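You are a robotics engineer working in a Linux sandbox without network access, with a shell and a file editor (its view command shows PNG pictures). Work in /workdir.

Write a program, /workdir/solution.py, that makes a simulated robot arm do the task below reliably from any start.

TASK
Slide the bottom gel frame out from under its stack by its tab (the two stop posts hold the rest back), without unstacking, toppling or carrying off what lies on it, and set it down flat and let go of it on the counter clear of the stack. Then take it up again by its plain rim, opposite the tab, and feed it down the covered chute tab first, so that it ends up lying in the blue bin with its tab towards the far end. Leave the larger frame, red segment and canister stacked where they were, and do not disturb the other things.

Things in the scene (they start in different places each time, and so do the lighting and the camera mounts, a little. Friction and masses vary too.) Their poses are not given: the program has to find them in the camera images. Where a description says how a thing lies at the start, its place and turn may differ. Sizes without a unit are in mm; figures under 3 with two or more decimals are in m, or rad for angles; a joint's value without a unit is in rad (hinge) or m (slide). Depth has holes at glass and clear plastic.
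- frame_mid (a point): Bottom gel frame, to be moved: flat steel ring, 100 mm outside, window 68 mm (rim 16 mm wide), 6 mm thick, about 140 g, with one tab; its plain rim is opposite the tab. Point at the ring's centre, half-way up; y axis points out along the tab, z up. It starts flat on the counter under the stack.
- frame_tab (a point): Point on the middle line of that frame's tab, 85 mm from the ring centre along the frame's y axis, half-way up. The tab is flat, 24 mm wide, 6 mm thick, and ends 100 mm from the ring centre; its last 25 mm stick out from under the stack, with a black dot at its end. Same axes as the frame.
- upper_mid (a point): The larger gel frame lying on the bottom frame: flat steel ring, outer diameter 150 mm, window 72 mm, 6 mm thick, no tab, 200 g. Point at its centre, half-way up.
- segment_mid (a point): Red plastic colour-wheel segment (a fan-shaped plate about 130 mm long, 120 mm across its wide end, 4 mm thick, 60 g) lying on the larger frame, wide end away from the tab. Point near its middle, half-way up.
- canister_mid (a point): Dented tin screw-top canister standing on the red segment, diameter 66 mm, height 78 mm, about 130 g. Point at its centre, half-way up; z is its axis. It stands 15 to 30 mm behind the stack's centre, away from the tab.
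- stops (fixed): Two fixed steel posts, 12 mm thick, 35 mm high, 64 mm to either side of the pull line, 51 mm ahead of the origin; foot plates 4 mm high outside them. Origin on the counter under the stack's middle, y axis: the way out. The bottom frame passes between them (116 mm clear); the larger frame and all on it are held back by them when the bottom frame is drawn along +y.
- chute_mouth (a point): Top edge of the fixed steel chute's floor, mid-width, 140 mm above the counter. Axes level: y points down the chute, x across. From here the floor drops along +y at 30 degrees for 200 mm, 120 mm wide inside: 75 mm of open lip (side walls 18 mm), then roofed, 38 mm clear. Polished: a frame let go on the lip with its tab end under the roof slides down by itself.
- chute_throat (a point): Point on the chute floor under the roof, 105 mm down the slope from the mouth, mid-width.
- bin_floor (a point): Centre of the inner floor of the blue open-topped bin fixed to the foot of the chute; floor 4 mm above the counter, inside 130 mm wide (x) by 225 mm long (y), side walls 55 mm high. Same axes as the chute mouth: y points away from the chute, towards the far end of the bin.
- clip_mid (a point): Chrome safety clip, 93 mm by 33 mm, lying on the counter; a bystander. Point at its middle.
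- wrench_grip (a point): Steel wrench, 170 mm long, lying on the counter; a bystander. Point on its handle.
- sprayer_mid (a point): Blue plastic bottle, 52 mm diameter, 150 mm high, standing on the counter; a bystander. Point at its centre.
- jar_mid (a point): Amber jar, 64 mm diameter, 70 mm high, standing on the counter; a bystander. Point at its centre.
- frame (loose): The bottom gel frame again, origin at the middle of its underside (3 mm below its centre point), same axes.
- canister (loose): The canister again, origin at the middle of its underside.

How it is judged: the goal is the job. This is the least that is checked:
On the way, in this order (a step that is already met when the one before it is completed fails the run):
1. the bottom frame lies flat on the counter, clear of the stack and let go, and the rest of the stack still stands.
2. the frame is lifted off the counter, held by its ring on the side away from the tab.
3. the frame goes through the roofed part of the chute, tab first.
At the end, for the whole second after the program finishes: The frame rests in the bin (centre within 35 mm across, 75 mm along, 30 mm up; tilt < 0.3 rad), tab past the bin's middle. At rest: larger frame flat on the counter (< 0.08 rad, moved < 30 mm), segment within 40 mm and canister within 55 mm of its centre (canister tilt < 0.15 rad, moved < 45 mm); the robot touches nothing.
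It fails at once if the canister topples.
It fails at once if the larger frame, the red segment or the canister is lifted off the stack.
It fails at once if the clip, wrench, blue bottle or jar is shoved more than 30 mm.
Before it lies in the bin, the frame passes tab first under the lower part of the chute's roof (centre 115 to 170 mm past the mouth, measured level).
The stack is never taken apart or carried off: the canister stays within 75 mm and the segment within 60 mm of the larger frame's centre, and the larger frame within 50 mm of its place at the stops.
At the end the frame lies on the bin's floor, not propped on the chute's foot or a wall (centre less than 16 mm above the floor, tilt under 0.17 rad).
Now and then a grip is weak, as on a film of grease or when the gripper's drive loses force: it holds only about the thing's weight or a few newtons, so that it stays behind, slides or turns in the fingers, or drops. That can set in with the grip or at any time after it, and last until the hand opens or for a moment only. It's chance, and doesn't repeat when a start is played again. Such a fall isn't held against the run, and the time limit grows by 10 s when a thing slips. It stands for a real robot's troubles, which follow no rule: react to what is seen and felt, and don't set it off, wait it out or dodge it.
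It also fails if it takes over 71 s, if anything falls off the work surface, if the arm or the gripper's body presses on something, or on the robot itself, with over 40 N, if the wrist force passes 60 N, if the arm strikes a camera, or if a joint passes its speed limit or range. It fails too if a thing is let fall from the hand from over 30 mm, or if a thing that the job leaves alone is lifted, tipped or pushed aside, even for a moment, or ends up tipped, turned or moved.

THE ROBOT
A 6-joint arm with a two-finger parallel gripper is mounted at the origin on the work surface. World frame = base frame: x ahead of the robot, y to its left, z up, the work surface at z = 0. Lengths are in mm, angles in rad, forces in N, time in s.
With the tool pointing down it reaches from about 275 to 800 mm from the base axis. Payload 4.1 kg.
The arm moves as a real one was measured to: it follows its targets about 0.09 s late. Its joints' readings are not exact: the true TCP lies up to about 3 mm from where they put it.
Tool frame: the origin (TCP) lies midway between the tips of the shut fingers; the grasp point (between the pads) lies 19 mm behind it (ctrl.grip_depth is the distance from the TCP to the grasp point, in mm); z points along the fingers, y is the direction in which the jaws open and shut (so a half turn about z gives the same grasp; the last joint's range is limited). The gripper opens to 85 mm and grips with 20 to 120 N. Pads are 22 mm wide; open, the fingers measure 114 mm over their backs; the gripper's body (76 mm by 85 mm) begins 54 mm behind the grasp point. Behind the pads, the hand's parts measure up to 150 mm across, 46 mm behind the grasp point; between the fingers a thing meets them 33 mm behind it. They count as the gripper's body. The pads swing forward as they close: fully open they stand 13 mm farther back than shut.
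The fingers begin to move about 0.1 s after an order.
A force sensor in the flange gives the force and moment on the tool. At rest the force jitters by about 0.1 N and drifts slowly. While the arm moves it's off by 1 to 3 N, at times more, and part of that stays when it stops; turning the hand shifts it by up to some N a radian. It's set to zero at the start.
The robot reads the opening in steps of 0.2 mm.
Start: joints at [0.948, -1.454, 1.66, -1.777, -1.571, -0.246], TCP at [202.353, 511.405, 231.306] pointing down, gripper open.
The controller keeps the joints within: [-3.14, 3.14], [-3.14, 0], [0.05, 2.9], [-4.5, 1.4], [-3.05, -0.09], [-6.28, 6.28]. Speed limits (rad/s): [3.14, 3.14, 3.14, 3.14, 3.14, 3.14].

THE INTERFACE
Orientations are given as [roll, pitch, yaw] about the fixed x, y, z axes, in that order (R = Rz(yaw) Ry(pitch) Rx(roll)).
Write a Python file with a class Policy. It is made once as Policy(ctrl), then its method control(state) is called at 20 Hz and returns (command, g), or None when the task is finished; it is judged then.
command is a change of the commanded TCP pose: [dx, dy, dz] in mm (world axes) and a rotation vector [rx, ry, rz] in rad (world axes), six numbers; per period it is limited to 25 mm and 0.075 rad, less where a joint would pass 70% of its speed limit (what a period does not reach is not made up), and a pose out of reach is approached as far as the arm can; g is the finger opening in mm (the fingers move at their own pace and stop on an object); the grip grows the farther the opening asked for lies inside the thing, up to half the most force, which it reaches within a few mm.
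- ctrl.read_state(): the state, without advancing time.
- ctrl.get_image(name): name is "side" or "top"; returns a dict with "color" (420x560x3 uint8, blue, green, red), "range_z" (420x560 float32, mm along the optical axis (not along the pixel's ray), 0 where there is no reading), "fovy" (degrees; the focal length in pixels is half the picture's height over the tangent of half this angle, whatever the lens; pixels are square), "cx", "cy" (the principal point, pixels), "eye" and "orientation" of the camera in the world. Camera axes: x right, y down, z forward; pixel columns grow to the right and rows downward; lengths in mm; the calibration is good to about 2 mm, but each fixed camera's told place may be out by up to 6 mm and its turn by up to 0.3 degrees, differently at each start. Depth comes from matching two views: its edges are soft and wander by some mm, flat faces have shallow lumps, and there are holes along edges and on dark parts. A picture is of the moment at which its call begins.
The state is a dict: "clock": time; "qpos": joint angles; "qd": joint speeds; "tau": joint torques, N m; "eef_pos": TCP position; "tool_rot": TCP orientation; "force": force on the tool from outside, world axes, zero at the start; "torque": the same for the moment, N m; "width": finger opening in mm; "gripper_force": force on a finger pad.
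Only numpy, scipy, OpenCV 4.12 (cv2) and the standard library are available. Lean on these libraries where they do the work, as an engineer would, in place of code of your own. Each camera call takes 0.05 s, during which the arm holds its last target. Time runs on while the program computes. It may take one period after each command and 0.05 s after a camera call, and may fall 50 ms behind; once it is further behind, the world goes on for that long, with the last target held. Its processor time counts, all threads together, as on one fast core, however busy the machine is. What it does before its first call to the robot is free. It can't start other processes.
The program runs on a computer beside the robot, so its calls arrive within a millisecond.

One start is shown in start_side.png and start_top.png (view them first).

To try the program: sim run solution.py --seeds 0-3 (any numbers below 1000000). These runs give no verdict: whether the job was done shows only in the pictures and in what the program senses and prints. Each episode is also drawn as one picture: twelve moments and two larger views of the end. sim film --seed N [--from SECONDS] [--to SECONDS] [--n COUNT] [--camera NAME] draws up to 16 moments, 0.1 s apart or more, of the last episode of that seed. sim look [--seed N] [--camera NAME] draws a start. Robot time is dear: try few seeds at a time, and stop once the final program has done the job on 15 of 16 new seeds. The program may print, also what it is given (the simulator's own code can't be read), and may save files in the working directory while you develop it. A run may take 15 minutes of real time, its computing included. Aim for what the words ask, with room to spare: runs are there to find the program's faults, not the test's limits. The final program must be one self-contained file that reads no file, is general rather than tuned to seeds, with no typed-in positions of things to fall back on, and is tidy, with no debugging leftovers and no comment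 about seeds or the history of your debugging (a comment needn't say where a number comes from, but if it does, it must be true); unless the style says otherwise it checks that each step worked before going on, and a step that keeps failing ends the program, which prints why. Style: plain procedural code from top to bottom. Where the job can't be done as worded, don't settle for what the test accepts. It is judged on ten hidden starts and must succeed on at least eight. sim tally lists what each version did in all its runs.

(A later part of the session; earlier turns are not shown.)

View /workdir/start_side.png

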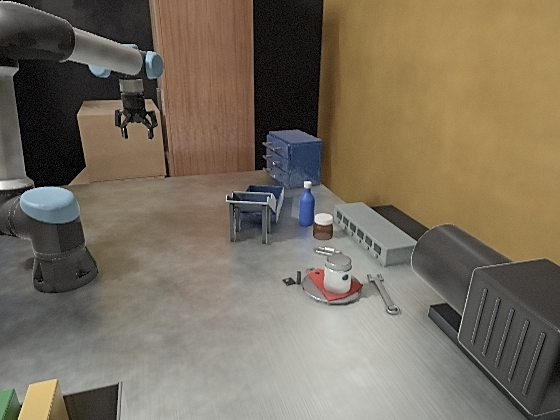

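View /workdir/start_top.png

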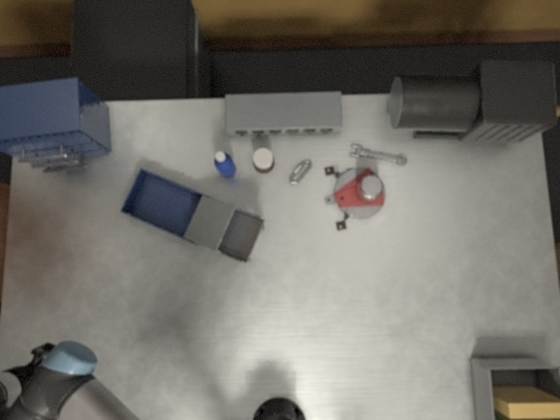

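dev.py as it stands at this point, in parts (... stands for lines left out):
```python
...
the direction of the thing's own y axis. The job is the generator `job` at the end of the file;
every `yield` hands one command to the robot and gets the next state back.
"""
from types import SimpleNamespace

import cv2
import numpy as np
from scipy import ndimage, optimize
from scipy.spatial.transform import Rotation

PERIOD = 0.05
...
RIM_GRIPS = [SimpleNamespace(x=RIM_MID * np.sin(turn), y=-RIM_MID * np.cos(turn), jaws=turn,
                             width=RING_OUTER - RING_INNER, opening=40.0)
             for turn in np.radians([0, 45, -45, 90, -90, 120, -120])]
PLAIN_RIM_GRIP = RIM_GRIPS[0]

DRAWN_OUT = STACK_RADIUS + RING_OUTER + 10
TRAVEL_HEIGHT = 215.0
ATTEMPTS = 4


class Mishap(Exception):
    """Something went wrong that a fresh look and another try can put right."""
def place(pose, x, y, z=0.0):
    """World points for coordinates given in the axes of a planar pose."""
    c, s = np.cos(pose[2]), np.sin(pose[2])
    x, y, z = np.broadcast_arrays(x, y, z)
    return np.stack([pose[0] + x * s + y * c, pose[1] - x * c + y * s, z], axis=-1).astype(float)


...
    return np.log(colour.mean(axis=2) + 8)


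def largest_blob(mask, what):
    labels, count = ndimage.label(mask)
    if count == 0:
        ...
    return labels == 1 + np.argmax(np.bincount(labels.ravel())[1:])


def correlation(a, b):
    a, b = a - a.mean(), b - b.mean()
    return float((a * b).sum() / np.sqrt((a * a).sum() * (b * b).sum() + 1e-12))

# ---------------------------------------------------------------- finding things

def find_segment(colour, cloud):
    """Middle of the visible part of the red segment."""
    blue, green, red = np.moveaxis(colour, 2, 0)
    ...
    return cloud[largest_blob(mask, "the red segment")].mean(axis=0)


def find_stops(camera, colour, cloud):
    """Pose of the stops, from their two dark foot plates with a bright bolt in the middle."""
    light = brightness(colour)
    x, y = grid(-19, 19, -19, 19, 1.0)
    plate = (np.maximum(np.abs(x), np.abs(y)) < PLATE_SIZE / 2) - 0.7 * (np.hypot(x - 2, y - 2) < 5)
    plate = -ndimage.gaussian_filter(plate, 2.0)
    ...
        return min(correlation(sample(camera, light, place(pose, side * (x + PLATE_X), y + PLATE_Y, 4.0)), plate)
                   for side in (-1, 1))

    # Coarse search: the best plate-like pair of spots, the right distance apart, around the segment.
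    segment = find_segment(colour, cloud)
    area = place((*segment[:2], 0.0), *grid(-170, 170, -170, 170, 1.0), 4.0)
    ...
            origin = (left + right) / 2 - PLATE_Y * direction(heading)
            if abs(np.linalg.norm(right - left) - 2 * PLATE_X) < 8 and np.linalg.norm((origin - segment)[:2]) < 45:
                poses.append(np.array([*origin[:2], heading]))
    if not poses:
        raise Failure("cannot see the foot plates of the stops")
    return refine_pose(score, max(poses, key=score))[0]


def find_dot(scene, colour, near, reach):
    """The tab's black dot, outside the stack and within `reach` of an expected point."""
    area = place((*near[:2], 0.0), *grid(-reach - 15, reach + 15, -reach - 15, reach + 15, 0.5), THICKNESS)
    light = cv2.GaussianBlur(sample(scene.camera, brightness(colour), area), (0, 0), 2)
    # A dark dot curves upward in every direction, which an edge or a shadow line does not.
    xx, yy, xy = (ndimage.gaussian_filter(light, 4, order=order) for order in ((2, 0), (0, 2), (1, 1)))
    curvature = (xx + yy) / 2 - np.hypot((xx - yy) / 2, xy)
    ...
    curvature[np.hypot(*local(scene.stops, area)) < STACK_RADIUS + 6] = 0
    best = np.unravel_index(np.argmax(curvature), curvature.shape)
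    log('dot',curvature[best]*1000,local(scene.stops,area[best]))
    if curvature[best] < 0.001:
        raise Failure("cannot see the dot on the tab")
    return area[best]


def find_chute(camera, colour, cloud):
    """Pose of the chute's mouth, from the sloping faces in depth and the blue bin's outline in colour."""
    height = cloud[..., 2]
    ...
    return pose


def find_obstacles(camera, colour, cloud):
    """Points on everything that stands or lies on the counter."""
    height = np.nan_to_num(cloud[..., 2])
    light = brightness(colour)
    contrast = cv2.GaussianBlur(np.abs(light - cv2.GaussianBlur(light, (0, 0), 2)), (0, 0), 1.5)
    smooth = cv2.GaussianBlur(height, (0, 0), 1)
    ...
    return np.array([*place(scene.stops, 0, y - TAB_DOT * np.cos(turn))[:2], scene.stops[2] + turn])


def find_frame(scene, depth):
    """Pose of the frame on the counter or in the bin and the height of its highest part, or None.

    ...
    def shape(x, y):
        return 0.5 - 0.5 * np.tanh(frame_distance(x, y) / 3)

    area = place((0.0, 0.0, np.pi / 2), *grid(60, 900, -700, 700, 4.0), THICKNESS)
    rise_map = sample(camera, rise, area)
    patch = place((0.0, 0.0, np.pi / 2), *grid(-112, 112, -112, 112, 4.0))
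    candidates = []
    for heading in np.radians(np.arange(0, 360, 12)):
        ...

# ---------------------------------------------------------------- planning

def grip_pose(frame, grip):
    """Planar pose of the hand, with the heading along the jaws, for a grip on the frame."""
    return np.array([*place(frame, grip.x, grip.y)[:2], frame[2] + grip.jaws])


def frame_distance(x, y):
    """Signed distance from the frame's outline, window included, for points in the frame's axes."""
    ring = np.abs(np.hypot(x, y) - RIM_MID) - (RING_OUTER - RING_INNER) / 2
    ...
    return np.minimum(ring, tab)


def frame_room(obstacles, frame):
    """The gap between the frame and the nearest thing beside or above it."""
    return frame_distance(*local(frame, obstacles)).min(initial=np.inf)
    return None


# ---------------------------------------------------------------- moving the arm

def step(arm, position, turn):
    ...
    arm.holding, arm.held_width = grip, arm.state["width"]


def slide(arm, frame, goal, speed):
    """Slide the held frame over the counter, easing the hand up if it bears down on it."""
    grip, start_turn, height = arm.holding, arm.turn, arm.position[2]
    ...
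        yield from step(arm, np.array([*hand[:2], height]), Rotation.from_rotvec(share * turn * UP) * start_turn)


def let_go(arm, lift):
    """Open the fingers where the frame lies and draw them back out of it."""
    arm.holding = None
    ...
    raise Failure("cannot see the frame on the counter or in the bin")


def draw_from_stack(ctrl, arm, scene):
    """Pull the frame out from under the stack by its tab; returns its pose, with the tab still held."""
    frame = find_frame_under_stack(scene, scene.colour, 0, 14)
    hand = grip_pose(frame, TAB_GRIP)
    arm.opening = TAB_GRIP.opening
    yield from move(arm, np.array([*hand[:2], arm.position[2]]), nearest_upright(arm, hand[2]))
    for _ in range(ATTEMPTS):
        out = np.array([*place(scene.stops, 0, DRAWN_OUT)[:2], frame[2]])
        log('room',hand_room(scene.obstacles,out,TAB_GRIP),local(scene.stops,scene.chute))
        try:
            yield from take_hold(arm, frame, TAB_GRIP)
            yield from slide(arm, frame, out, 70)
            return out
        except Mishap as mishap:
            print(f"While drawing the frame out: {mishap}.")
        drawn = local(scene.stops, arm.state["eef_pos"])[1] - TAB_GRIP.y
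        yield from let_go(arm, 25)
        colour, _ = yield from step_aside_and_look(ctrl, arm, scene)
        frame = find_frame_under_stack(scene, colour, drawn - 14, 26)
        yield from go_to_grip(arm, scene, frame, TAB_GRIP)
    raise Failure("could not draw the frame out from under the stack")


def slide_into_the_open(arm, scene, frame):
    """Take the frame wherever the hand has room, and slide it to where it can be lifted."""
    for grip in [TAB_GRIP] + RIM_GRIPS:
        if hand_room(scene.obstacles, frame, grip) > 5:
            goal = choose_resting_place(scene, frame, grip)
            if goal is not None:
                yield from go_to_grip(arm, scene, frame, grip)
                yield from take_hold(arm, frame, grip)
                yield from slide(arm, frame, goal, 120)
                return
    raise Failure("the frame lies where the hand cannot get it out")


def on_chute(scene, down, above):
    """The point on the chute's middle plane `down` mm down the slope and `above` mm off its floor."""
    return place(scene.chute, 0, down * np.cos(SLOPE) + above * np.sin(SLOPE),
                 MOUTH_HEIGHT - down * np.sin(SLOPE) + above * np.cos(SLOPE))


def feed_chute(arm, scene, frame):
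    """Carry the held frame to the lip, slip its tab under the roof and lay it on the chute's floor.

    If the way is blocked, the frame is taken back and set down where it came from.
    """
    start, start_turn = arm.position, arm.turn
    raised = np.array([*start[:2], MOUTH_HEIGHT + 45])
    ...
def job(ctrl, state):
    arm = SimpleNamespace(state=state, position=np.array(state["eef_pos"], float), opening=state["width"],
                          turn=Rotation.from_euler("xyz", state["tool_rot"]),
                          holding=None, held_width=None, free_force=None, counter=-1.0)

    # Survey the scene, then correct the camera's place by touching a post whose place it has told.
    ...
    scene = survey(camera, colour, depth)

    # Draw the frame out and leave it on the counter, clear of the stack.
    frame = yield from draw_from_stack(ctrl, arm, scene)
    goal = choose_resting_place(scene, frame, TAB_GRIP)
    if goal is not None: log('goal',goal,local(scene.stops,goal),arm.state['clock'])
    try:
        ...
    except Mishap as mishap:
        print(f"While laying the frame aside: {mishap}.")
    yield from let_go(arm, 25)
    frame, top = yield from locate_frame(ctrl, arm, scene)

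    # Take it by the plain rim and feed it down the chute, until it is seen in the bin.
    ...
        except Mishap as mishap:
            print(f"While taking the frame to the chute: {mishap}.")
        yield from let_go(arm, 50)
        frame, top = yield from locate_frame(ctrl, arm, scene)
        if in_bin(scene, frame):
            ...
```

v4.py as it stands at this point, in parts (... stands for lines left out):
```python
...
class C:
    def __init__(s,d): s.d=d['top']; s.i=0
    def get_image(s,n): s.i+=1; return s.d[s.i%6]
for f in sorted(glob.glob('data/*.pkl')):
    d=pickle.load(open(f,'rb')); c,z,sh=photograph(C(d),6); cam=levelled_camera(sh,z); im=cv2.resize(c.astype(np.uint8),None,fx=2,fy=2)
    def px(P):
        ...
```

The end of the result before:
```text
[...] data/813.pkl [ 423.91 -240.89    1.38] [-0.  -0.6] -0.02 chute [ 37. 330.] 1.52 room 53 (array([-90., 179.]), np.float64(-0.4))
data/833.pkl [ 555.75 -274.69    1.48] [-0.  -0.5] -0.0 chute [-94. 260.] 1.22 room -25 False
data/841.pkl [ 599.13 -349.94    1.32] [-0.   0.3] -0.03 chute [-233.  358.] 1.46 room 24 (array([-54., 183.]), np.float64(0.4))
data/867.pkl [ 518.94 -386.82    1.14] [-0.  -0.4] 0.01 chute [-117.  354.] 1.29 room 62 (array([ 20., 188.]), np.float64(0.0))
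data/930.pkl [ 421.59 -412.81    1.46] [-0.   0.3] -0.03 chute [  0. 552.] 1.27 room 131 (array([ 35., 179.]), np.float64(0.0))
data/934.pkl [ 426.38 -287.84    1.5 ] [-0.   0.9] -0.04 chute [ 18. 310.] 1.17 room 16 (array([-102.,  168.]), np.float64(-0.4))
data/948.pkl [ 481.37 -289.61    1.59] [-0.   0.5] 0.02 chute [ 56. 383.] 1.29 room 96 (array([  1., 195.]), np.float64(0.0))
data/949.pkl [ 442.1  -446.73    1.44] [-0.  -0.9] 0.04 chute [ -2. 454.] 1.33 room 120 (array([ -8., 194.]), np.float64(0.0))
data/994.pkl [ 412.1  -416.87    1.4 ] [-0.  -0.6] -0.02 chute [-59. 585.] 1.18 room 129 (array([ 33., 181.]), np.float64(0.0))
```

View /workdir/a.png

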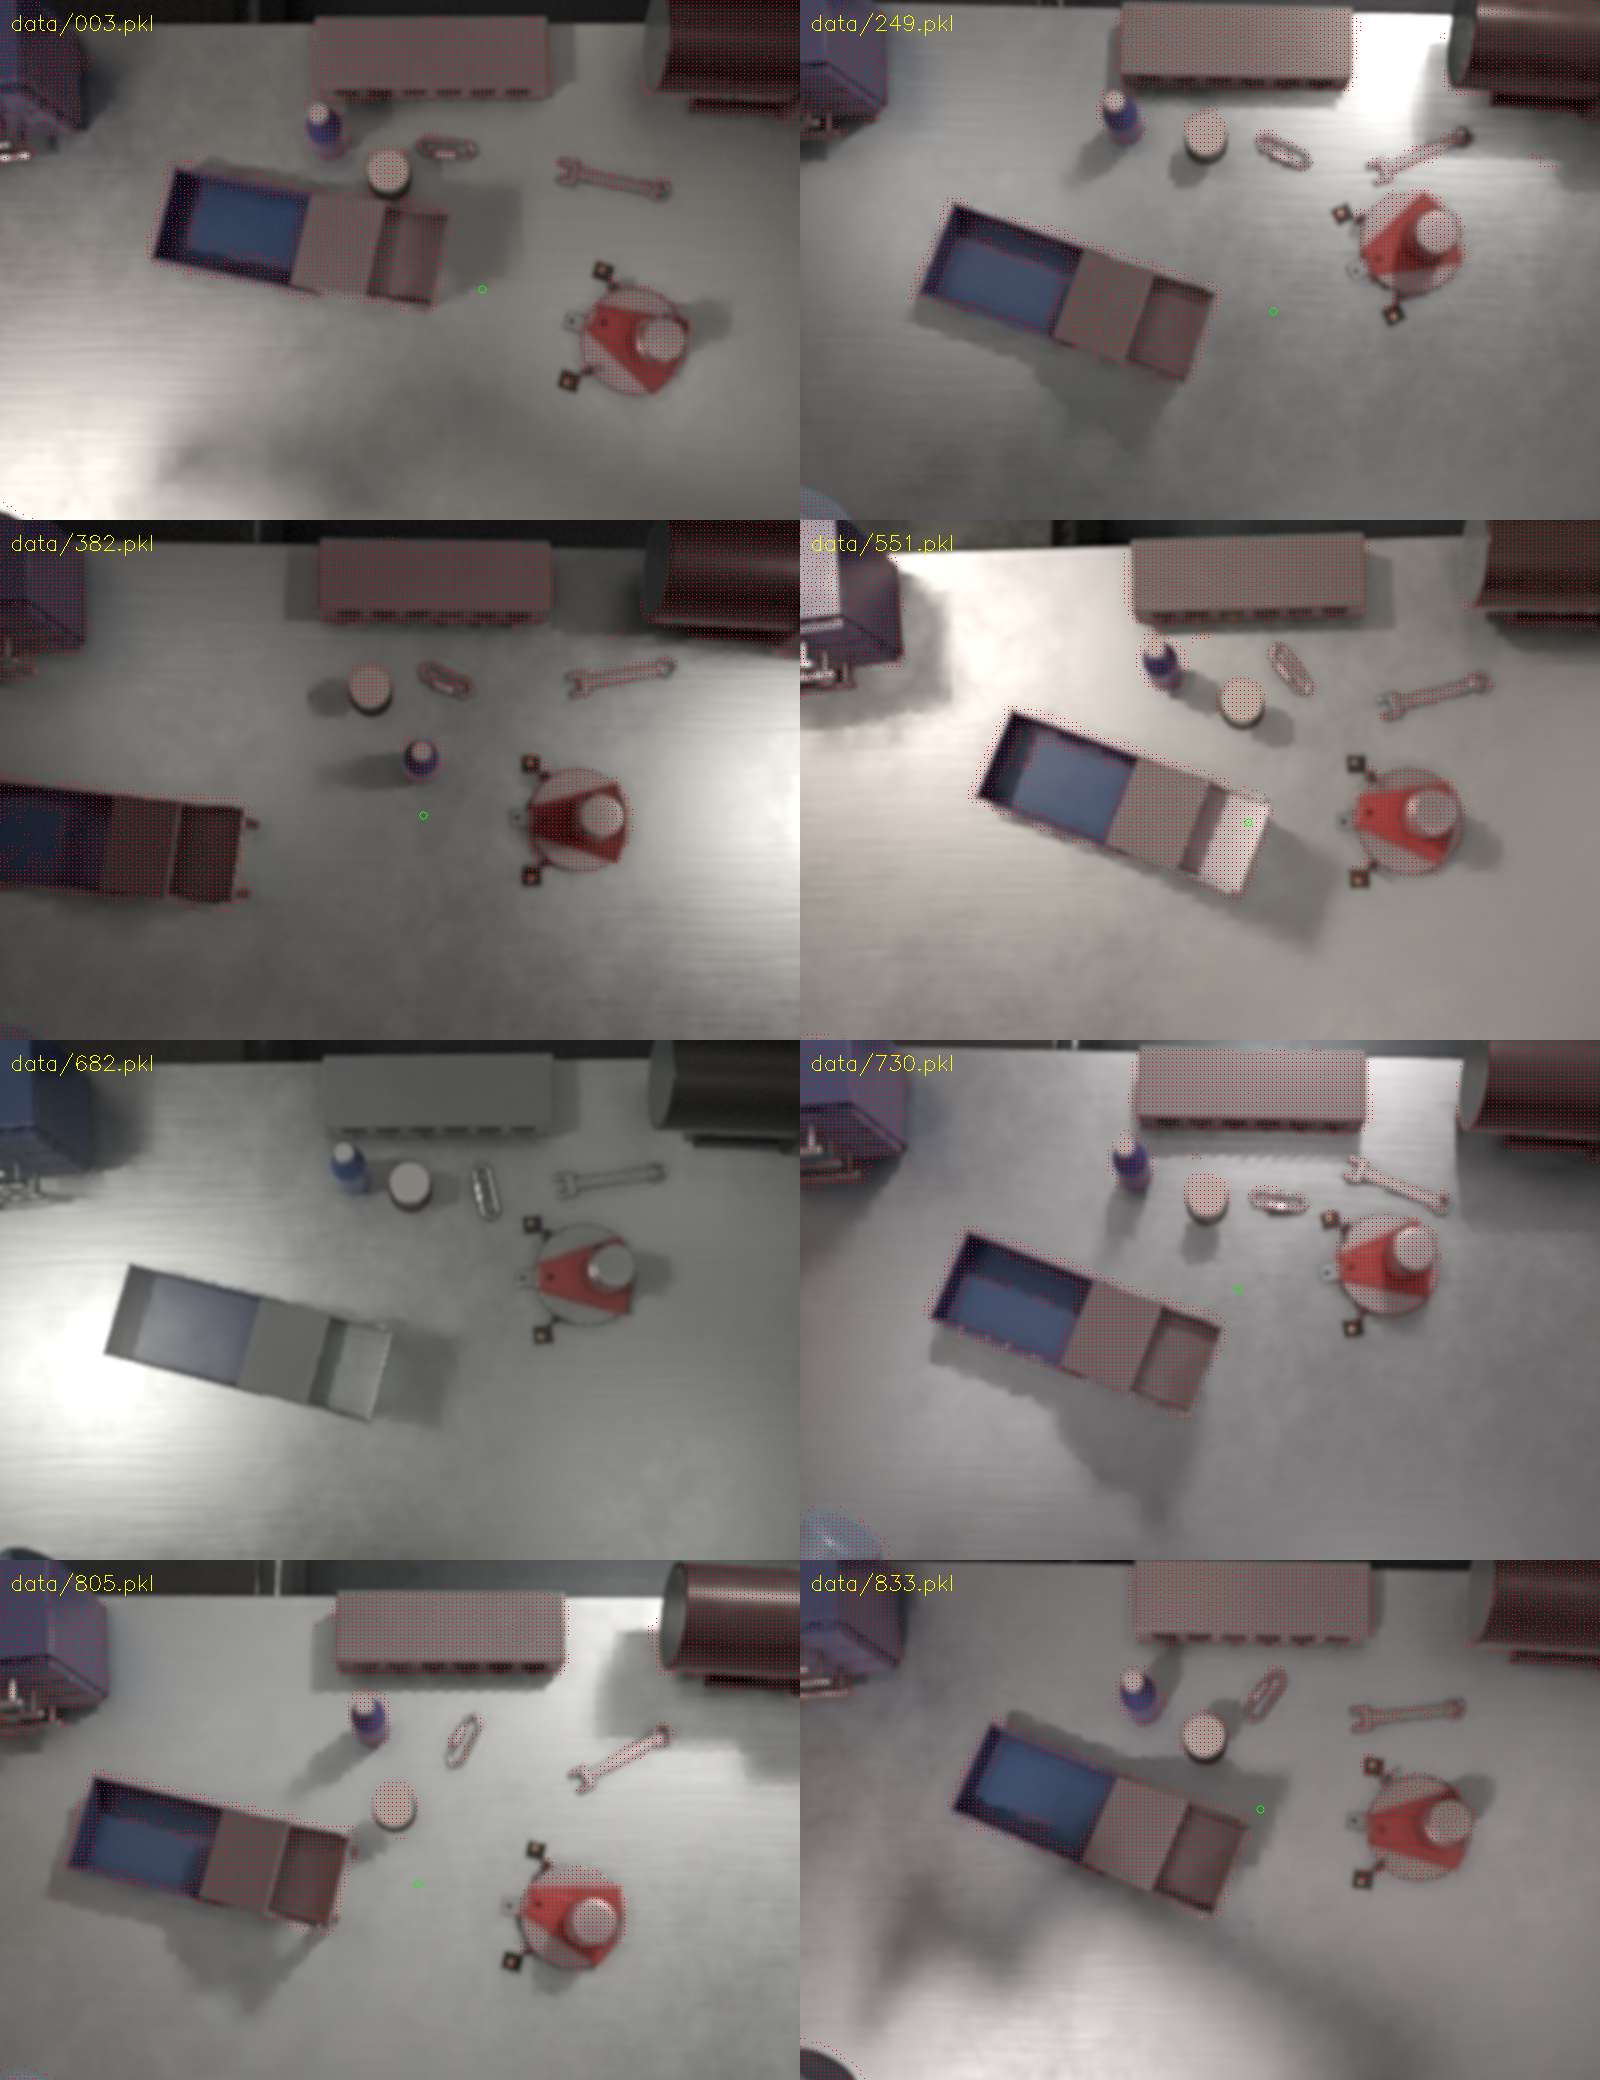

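```bash
cd /workdir; cp dev.py dev_old.py; python3 - <<'E'
s=open('dev.py').read()
def rep(a,b):
    global s
    assert s.count(a)>=1,a
    s=s.replace(a,b)
def cut(a,b,new):
    global s
    i=s.index(a); j=s.index(b,i); s=s[:i]+new+s[j:]
rep("from scipy import ndimage, optimize\n","from scipy import ndimage, optimize, sparse\nfrom scipy.sparse.csgraph import dijkstra\n")
rep("from types import SimpleNamespace\n","from itertools import product\nfrom types import SimpleNamespace\n")
rep("DRAWN_OUT = STACK_RADIUS + RING_OUTER + 10\n","""# The part of the counter that is searched and mapped: x from, x to, y from, y to.
COUNTER = (60, 900, -700, 700)
WORLD = (0.0, 0.0, np.pi / 2)
MAP_STEP = 2.0

""")
rep('''    x, y, z = np.broadcast_arrays(x, y, z)
    return np.stack([pose[0] + x * s + y * c, pose[1] - x * c + y * s, z], axis=-1).astype(float)''',
'''    return np.stack(np.broadcast_arrays(pose[0] + x * s + y * c, pose[1] - x * c + y * s, z), axis=-1)''')
cut("def largest_blob","def correlation","")
cut("def find_segment","def find_stops","")
cut("    # Coarse search: the best plate-like","    if not poses:",'''    # Coarse search: pairs of plate-like spots, the right distance apart, with the canister behind them.
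    area = place(WORLD, *grid(*COUNTER, 2.0), 4.0)
    radius = np.hypot(*grid(-18, 18, -18, 18, 2.0))
    round_plate = -ndimage.gaussian_filter((radius < PLATE_SIZE * 0.56) - 0.7 * (radius < 5), 1.0)
    response = cv2.matchTemplate(sample(camera, light, area), round_plate.astype(np.float32), cv2.TM_CCOEFF_NORMED)
    spots = area[9:-9, 9:-9][(response == ndimage.maximum_filter(response, 9)) & (response > 0.4)]
    spots = spots[np.abs(sample(camera, height, spots[None])[0]) < 12]
    poses = []
    for left, right in np.argwhere(np.abs(np.linalg.norm(spots - spots[:, None], axis=-1) - 2 * PLATE_X) < 8):
        heading = bearing(spots[right] - spots[left]) + np.pi / 2
        pose = np.array([*((spots[left] + spots[right]) / 2 - PLATE_Y * direction(heading))[:2], heading])
        lid = sample(camera, height, place(pose, *grid(-10, 10, -32, -12, 5.0), LID_HEIGHT))
        if abs(np.median(lid) - LID_HEIGHT) < 10:
            poses.append(pose)
''')
rep('''    light = brightness(colour)
    x, y = grid(-19''','''    light, height = brightness(colour), np.nan_to_num(cloud[..., 2])
    x, y = grid(-19''')
rep("within `reach` of an expected point.\"\"\"","within `reach` of an expected point.\n\n    If glare hides the dot, the expected point is returned; the grip then shows whether the tab is there.\n    \"\"\"")
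cut("    if curvature[best] < 0.001:","def find_chute","    return area[best] if curvature[best] > 0.001 else near\n\n\n")
cut("def find_chute","def find_obstacles",'''def fit_chute(camera, height, points, heading):
    """Fit the chute to the points of one tall thing; returns the mouth's pose and the share of points that fit."""
    pose = np.array([*(points.mean(axis=0) - 88 * direction(heading))[:2], heading])
    for _ in range(4):
        # Along the chute: the heights of the lip and of the roof. Across it: the middle of those faces.
        x, y = local(pose, points)
        error = points[:, 2] - MOUTH_HEIGHT + y * np.tan(SLOPE) - np.where(y > 85, ROOF_TOP / np.cos(SLOPE), 0)
        faces = (((y > 10) & (y < 65)) | ((y > 100) & (y < 170))) & (np.abs(error) < 15)
        if faces.sum() < 500:
            return pose, 0.0
        along = np.median(error[faces]) / np.tan(SLOPE)
        faces &= error > -8
        near_end = place(pose, np.mean(np.percentile(x[faces], [4, 96])), y[faces].mean())

        # The heading: towards the middle between the ridges that the bin's side walls make in the depth.
        across, stations = grid(-24, 24, BIN_MID - 40, BIN_MID + 80, 1.0)
        walls = []
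        for side in (-1, 1):
            ridge = sample(camera, height, place(pose, side * BIN_HALF_WIDTH + across, stations, 0.7 * BIN_WALL))
            weight = np.maximum(np.median(np.minimum(ridge, BIN_WALL), axis=1) - 10, 1e-3) ** 2
            walls.append(np.average(across[:, 0], weights=weight))
        heading = bearing(place(pose, np.mean(walls), stations.mean()) - near_end)
        pose = np.array([*(near_end - (y[faces].mean() - along) * direction(heading))[:2], heading])
    return pose, np.mean(np.abs(error) < 5)


def find_chute(camera, cloud):
    """Pose of the chute's mouth: the tall thing whose top slopes as the chute's lip and roof do."""
    height = np.nan_to_num(cloud[..., 2])
    labels, count = ndimage.label(ndimage.binary_opening((height > 80) & (height < 170), iterations=2))
    smooth = cv2.GaussianBlur(np.nan_to_num(cloud), (0, 0), 1.5)
    normals = np.cross(np.gradient(smooth, axis=0), np.gradient(smooth, axis=1))
    sloping = np.abs(np.arctan2(np.linalg.norm(normals[..., :2], axis=-1), normals[..., 2]) - SLOPE) < 0.12
    fits = []
    for label in range(1, count + 1):
        blob = labels == label
        if (blob & sloping).sum() > 300:
            fits.append(fit_chute(camera, height, cloud[blob], bearing(np.median(normals[blob & sloping], axis=0))))
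    pose, share = max(fits, key=lambda fit: fit[1], default=(None, 0.0))
    log('chute',[f[1] for f in fits])
    if share < 0.5:
        raise Failure("cannot see the chute")
    return pose


''')
cut("def find_obstacles","def find_frame(",'''def find_obstacles(colour, cloud):
    """Points on everything that stands or lies on the counter."""
    light = brightness(colour)
    contrast = cv2.GaussianBlur(np.abs(light - cv2.GaussianBlur(light, (0, 0), 2)), (0, 0), 1.5)
    smooth = cv2.GaussianBlur(np.nan_to_num(cloud[..., 2]), (0, 0), 1)
    # Flat things hardly stand out from the lumps in the depth, so they must show in colour as well.
    return cloud[((smooth > 8) | ((smooth > 2.5) & (contrast > 0.025))) & np.isfinite(cloud[..., 2])]


def distance_map(points):
    """For each cell of the counter, the level distance to the nearest of the points."""
    free = np.ones(grid(*COUNTER, MAP_STEP)[0].shape, np.uint8)
    cells = np.round((points[:, :2] - COUNTER[::2]) / MAP_STEP).astype(int)
    free[tuple(cells[((cells >= 0) & (cells < free.shape)).all(axis=1)].T)] = 0
    return MAP_STEP * cv2.distanceTransform(free, cv2.DIST_L2, cv2.DIST_MASK_PRECISE)


def survey(camera, colour, depth):
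    """Everything that the first picture tells about the scene."""
    cloud = point_cloud(camera, depth)
    stops = find_stops(camera, colour, cloud)
    obstacles = find_obstacles(colour, cloud)

    # The stack and its stops are known better by their sizes than by their blurred depth.
    x, y = local(stops, obstacles)
    others = obstacles[(np.hypot(x, y) > STACK_RADIUS + 22) & (np.hypot(x, y - TAB_DOT) > 35)]
    turn = np.linspace(0, 2 * np.pi, 40)
    stop_parts = [place(stops, side * x0 + radius * np.cos(turn), y0 + radius * np.sin(turn))
                  for x0, y0, radius in ((POST_X, POST_Y, POST_RADIUS), (PLATE_X, PLATE_Y, 0.7 * PLATE_SIZE))
                  for side in (-1, 1)]
    return SimpleNamespace(camera=camera, colour=colour, height=cloud[..., 2], stops=stops,
                           chute=find_chute(camera, cloud), obstacles=obstacles[::4],
                           to_anything=distance_map(np.vstack([others, *stop_parts])),
                           to_tall=distance_map(obstacles[obstacles[:, 2] > 40]))


''')
rep("place((0.0, 0.0, np.pi / 2), *grid(60, 900, -700, 700, 4.0), THICKNESS)","place(WORLD, *grid(*COUNTER, 4.0), THICKNESS)")
rep("place((0.0, 0.0, np.pi / 2), *grid(-112","place(WORLD, *grid(-112")
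i=s.index("def frame_distance"); j=s.index("def frame_room"); fd=s[i:j]
rep("def find_frame(",fd+"def find_frame(")
cut("def grip_pose","# ---------------------------------------------------------------- moving the arm",'''# The functions down to `ready_to_lift` take one planar pose, or many as an array of shape (3, ...).

def grip_pose(frame, grip):
    """Planar pose of the hand, with the heading along the jaws, for a grip on the frame."""
    point = place(frame, grip.x, grip.y)
    return np.array([point[..., 0], point[..., 1], frame[2] + grip.jaws])


def room(distances, pose, discs):
    """The least gap between a shape, given as discs (x, y, radius) in the pose's axes, and the mapped things."""
    gaps = []
    for x, y, radius in discs:
        cells = np.round((place(pose, x, y)[..., :2] - COUNTER[::2]) / MAP_STEP).astype(int)
        cells = np.clip(cells, 0, np.array(distances.shape) - 1)
        gaps.append(distances[cells[..., 0], cells[..., 1]] - radius)
    return np.min(gaps, axis=0)


def stack_room(scene, pose, discs):
    """The least gap between a shape, given as discs, and the larger frame."""
    return np.min([np.hypot(*local(scene.stops, place(pose, x, y))) - radius for x, y, radius in discs],
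                  axis=0) - STACK_RADIUS


def hand_room(scene, frame, grip):
    """The gap between the hand, down on the counter for this grip, and the nearest thing or the edge of its reach."""
    hand = grip_pose(frame, grip)
    reach = np.hypot(hand[0], hand[1])
    return np.min([room(scene.to_tall, hand, HAND_DISCS), room(scene.to_anything, hand, FINGER_DISCS),
                   stack_room(scene, hand, FINGER_DISCS), reach - 300, 770 - reach], axis=0)


def ready_to_lift(scene, frame, margin):
    """Whether the frame is clear of the stack and of all else, with room for the hand at its plain rim."""
    return ((stack_room(scene, frame, FRAME_DISCS) > 30 + margin)
            & (room(scene.to_anything, frame, FRAME_DISCS) > margin)
            & (hand_room(scene, frame, PLAIN_RIM_GRIP) > margin))


def plan_slide(scene, frame, grip):
    """Poses along which to slide the frame with this grip to where it can be lifted, or None if there is no way.

    It is the cheapest path through a lattice of poses; tight places and the way under the stack cost extra.
    """
    steps = np.array([10.0, 10.0, np.radians(10)])
    shape = np.array([49, 49, 23])
    x, y, turn = (np.moveaxis(np.indices(shape), 0, -1) - shape // 2).reshape(-1, 3).T * steps[:, None]
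    centres = place((*frame[:2], scene.stops[2]), x, y)
    poses = np.array([centres[:, 0], centres[:, 1], frame[2] + turn])
    start = len(turn) // 2

    hand_gap = hand_room(scene, poses, grip)
    frame_gap = room(scene.to_anything, poses, FRAME_DISCS)
    stack_gap = stack_room(scene, poses, FRAME_DISCS)
    free = np.all([gap >= min(gap[start] - 1, 3) for gap in (hand_gap, frame_gap, stack_gap)], axis=0)
    toll = (1 + (np.maximum(25 - hand_gap, 0) / 4) ** 2 + (np.maximum(15 - frame_gap, 0) / 4) ** 2
            + 3 * (stack_gap < 10))

    nodes = np.arange(len(turn)).reshape(shape)
    tails, heads, costs = [], [], []
    for shift in (shift for shift in product((-1, 0, 1), repeat=3) if shift > (0, 0, 0)):
        tail, head = nodes[1:-1, 1:-1, 1:-1].ravel(), np.roll(nodes, shift, (0, 1, 2))[1:-1, 1:-1, 1:-1].ravel()
        usable = free[tail] & free[head]
        tails.append(tail[usable])
        heads.append(head[usable])
        costs.append(np.linalg.norm(shift * steps * [1, 1, TAB_END]) * (toll[tails[-1]] + toll[heads[-1]]))
    graph = sparse.csr_matrix((np.concatenate(costs), (np.concatenate(tails), np.concatenate(heads))),
                              shape=(nodes.size, nodes.size))
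    cost, previous = dijkstra(graph, directed=False, indices=start, return_predecessors=True)
    cost[~(ready_to_lift(scene, poses, 20) & (hand_gap > 15))] = np.inf
    if np.isinf(cost.min()):
        return None
    path = [np.argmin(cost)]
    while path[-1] != start:
        path.append(previous[path[-1]])
    return ndimage.gaussian_filter1d(poses.T[[start] * 4 + path[::-1] + [path[0]] * 4], 1.0, axis=0)


''')
rep("PLAIN_RIM_GRIP = RIM_GRIPS[0]\n","""PLAIN_RIM_GRIP = RIM_GRIPS[0]

# Outlines seen from above, as discs (x, y, radius); the hand's y is along its jaws.
FRAME_DISCS = [(0, 0, RING_OUTER), (0, 62, 14), (0, 88, 15)]
FINGER_DISCS = [(0, -23, 13), (0, 23, 13)]
HAND_DISCS = [(x, y, 22) for x in (-18, 18) for y in (-22, 0, 22)] + [(0, -50, 22), (0, 50, 22)]
""")
cut("def slide(arm","def let_go",'''def slide(arm, path):
    """Slide the held frame along a path over the counter, easing the hand up if it bears down on it."""
    grip, start_turn, height = arm.holding, arm.turn, arm.position[2]
    stations = np.append(0, np.cumsum(np.linalg.norm(np.diff(path, axis=0) * [1, 1, TAB_END], axis=1)))
    for share in shares(stations[-1], 0, 85):
        push = arm.state["force"] - arm.free_force
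        if np.linalg.norm(push[:2]) > 20:
            raise Mishap("the frame is caught on something")
        if push[2] > 7:
            height += 0.1
        frame = np.array([np.interp(share * stations[-1], stations, values) for values in path.T])
        yield from step(arm, np.array([*grip_pose(frame, grip)[:2], height]),
                        Rotation.from_rotvec((frame[2] - path[0, 2]) * UP) * start_turn)
        arm.slid_to = frame


''')
cut("def draw_from_stack","def on_chute",'''def draw_from_stack(ctrl, arm, scene):
    """Pull the frame out from under the stack by its tab and leave it on the counter."""
    dot = find_dot(scene, scene.colour, place(scene.stops, 0, TAB_DOT), 14)
    heading = bearing(dot[:2] - scene.stops[:2])
    frame = np.array([*(dot - TAB_DOT * direction(heading))[:2], heading])
    arm.opening = TAB_GRIP.opening
    yield from move(arm, np.array([*dot[:2], arm.position[2]]), nearest_upright(arm, heading + TAB_GRIP.jaws))
    for _ in range(ATTEMPTS):
        path = plan_slide(scene, frame, TAB_GRIP)
        if path is None:
            raise Failure("there is no room to draw the frame out")
        log('path',local(scene.stops,path[-1]),path[-1,2]-frame[2],hand_room(scene,path.T,TAB_GRIP)[8:].min(),arm.state['clock'])
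        arm.slid_to = frame
        try:
            yield from take_hold(arm, frame, TAB_GRIP)
            yield from slide(arm, path)
            yield from let_go(arm, 25)
            return
        except Mishap as mishap:
            print(f"While drawing the frame out: {mishap}.")
        yield from let_go(arm, 25)
        if stack_room(scene, arm.slid_to, FRAME_DISCS) > 25:
            return

        # The ring is still hidden. A tab that slid out of the fingers lies a little short of where they got to.
        colour, _ = yield from step_aside_and_look(ctrl, arm, scene)
        heading = arm.slid_to[2]
        dot = find_dot(scene, colour, place(arm.slid_to, 0, TAB_DOT - 14), 30)
        frame = np.array([*(dot - TAB_DOT * direction(heading))[:2], heading])
        yield from go_to_grip(arm, scene, frame, TAB_GRIP)
    raise Failure("could not draw the frame out from under the stack")


def slide_into_the_open(arm, scene, frame):
    """Take the frame wherever the hand has room, and slide it to where it can be lifted."""
    for grip in [TAB_GRIP] + RIM_GRIPS:
        path = plan_slide(scene, frame, grip) if hand_room(scene, frame, grip) > 3 else None
        if path is not None:
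            log('drag',grip.x,grip.y,path[0],path[-1])
            yield from go_to_grip(arm, scene, frame, grip)
            yield from take_hold(arm, frame, grip)
            yield from slide(arm, path)
            return
    raise Failure("the frame lies where the hand cannot get it out")


''')
cut("    frame = yield from draw_from_stack","    frame, top = yield from locate_frame","    yield from draw_from_stack(ctrl, arm, scene)\n")
rep("free_force=None,","free_force=None, slid_to=None,")
open('dev.py','w').write(s)
E
cat > v4.py <<'E'
from dev import *
import dev,dev_old,pickle,glob,time
L=[]
dev.log=lambda *a:L.append(a)
T=[]
class C:
    def __init__(s,d): s.d=d['top']; s.i=0
    def get_image(s,n): s.i+=1; return s.d[s.i%6]
for f in sorted(glob.glob('data/*.pkl')):
    d=pickle.load(open(f,'rb')); c,z,sh=photograph(C(d),6); cam=levelled_camera(sh,z); im=cv2.resize(c.astype(np.uint8),None,fx=2,fy=2); L.clear()
    def px(P):
        q=(P-cam.eye)@cam.axes; return (2*np.c_[cam.cx+cam.focal*q[:,0]/q[:,2],cam.cy+cam.focal*q[:,1]/q[:,2]]).astype(int)
    t=time.process_time(); sc=survey(cam,c,z); t1=time.process_time()-t
    try: old=dev_old.survey(cam,c,z)
    except Exception: old=sc
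    dot=find_dot(sc,c,place(sc.stops,0,TAB_DOT),14); h=bearing(dot[:2]-sc.stops[:2]); fr=np.array([*(dot-TAB_DOT*direction(h))[:2],h])
    t=time.process_time(); p=plan_slide(sc,fr,TAB_GRIP); t2=time.process_time()-t
    if p is None: print(f,'NONE'); continue
    far=np.linalg.norm(p[:,:2]-fr[:2],axis=1)>25
    hr=hand_room(sc,p.T,TAB_GRIP)[far].min(); x,y=local(sc.stops,p)
    print(f,np.abs(sc.stops-old.stops).max().round(1),np.round(local(old.chute,sc.chute),1),np.degrees(sc.chute[2]-old.chute[2]).round(1),np.round(L[0][1],2),'end',round(x[-1]),round(y[-1]),round(np.degrees(p[-1,2]-h)),'straight to',round(y[abs(x)+abs(p[:,2]-h)*50<3].max()),'hand',round(hr),'frame',round(room(sc.to_anything,p.T,FRAME_DISCS).min(),1),round(t1,2),round(t2,2))
    if f[5:8] in('551','833','730','382','805','110'):
        for q in p[::3]:
            hp=grip_pose(q,TAB_GRIP)
            cv2.polylines(im,[px(place(q,50*np.cos(np.arange(0,6.3,.2)),50*np.sin(np.arange(0,6.3,.2))))],True,(0,255,0))
            cv2.polylines(im,[px(place(hp,np.array([-20,20,20,40,40,20,20,-20,-20,-40,-40,-20]),np.array([-72,-72,-44,-44,44,44,72,72,44,44,-44,-44]),120))],True,(0,255,255))
        T.append(cv2.resize(im[220:620,420:860],None,fx=1.4,fy=1.4))
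cv2.imwrite('a.png',np.vstack([np.hstack(T[i:i+3]) for i in range(0,6,3)]))
E
python3 v4.py
```

View /workdir/a.png

```text
data/000.pkl 0.1 [-1.8 -0.1] -1.2 [0.88] end -10 180 0 straight to 150 hand 25 frame 7.7 0.18 0.13
data/001.pkl 0.4 [-0.8 -0.3] -0.6 [0.87] end -10 181 0 straight to 141 hand 27 frame 6.9 0.17 0.11
data/002.pkl 0.1 [-1.6  0. ] -1.2 [0.86] end 0 179 0 straight to 179 hand 35 frame 7.3 0.15 0.12
data/003.pkl 0.0 [-1.2 -0.1] -0.9 [0.86] end 50 170 -50 straight to 120 hand 22 frame 7.6 0.15 0.15
data/004.pkl 1.8 [0.2 0.1] 0.1 [0.86] end -30 179 -40 straight to 128 hand 22 frame 6.6 0.17 0.14
data/005.pkl 0.1 [0.7 0. ] 0.5 [0.85] end 0 179 0 straight to 179 hand 34 frame 7.7 0.17 0.12
data/006.pkl 0.4 [0.6 0.2] 0.4 [0.86] end 0 181 0 straight to 181 hand 36 frame 6.6 0.15 0.13
data/007.pkl 0.2 [-0.3 -0. ] -0.3 [0.88] end 0 181 0 straight to 181 hand 26 frame 8.0 0.13 0.12
data/110.pkl 0.6 [-0.9  0.3] -0.7 [0.88] end -20 180 0 straight to 140 hand 23 frame 6.9 0.16 0.13
data/147.pkl 0.3 [-0.6  0.2] -0.4 [0.86] end -50 171 20 straight to 130 hand 21 frame 7.7 0.14 0.13
data/224.pkl 0.2 [0.1 0.3] 0.1 [0.87] end 0 179 0 straight to 179 hand 35 frame 6.6 0.15 0.13
data/249.pkl 0.1 [-1.3 -0.2] -0.9 [0.89] end -40 179 0 straight to 129 hand 26 frame 6.9 0.16 0.13
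data/382.pkl 0.0 [-0.8  0. ] -0.6 [0.83] end -10 179 30 straight to 19 hand 28 frame 8.0 0.15 0.13
data/499.pkl 0.1 [-1.1  0. ] -0.8 [0.84] end 0 181 0 straight to 181 hand 36 frame 8.0 0.14 0.13
data/526.pkl 0.3 [ 0.5 -0.3] 0.4 [0.87] end 0 179 0 straight to 179 hand 34 frame 7.3 0.13 0.13
data/549.pkl 0.1 [ 0.3 -0.3] 0.2 [0.87] end 0 181 0 straight to 181 hand 36 frame 5.5 0.15 0.13
data/551.pkl 0.2 [-1.  -0.2] -0.7 [0.88] end -120 159 80 straight to 19 hand 14 frame 6.9 0.15 0.12
data/569.pkl 0.3 [ 0.7 -0.1] 0.4 [0.86] end 0 179 0 straight to 179 hand 34 frame 6.6 0.15 0.13
data/597.pkl 0.1 [-1.8 -0.4] -1.1 [0.85] end 0 181 0 straight to 181 hand 36 frame 7.7 0.15 0.12
data/637.pkl 0.1 [-0.9 -0.1] -0.6 [0.87] end -40 171 0 straight to 91 hand 24 frame 7.3 0.15 0.11
data/639.pkl 0.4 [ 0.5 -0.1] 0.3 [0.87] end 0 179 0 straight to 179 hand 35 frame 7.7 0.16 0.12
data/682.pkl 0.0 [0. 0.] 0.0 [0.89] end -20 180 -30 straight to 130 hand 21 frame 6.1 0.14 0.12
data/704.pkl 0.1 [-1.1  0.1] -0.7 [0.86] end 0 179 0 straight to 179 hand 35 frame 6.1 0.17 0.12
data/730.pkl 0.8 [-1.1  0.1] -0.7 [0.88] end -50 170 -60 straight to 80 hand 23 frame 6.9 0.17 0.12
data/752.pkl 0.3 [-0.4  0. ] -0.2 [0.86] end -60 170 30 straight to 120 hand 24 frame 7.3 0.16 0.13
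data/805.pkl 0.2 [-1.4 -0.1] -1.1 [0.86] end -50 169 10 straight to 119 hand 24 frame 6.9 0.16 0.13
data/807.pkl 0.6 [-1.1 -0.2] -0.8 [0.84] end 0 180 0 straight to 180 hand 35 frame 7.7 0.15 0.14
data/813.pkl 0.0 [-0.8  0.3] -0.6 [0.88] end 40 179 0 straight to 129 hand 20 frame 6.6 0.14 0.13
data/833.pkl 0.0 [-1.   0.2] -0.9 [0.86] end 20 180 -80 straight to 20 hand 25 frame 7.3 0.15 0.12
data/841.pkl 0.1 [-1.3  0. ] -0.9 [0.88] end -20 180 10 straight to 130 hand 25 frame 6.9 0.13 0.13
data/867.pkl 0.2 [-1.2  0. ] -0.8 [0.87] end 0 180 0 straight to 180 hand 35 frame 6.5 0.15 0.13
data/930.pkl 0.1 [-1.2 -0.3] -0.9 [0.85] end 0 180 0 straight to 180 hand 36 frame 6.3 0.15 0.13
data/934.pkl 0.1 [-7.7  0.8] -5.8 [0.88] end -50 170 10 straight to 130 hand 27 frame 8.0 0.14 0.12
data/948.pkl 0.1 [-1.5 -0.1] -0.9 [0.86] end 0 181 0 straight to 181 hand 36 frame 8.0 0.14 0.12
data/949.pkl 0.2 [-1.1 -0.1] -0.9 [0.88] end 0 179 0 straight to 179 hand 34 frame 6.6 0.16 0.13
data/994.pkl 0.1 [-2.6  0.4] -1.9 [0.86] end 0 179 0 straight to 179 hand 35 frame 6.9 0.18 0.15
```

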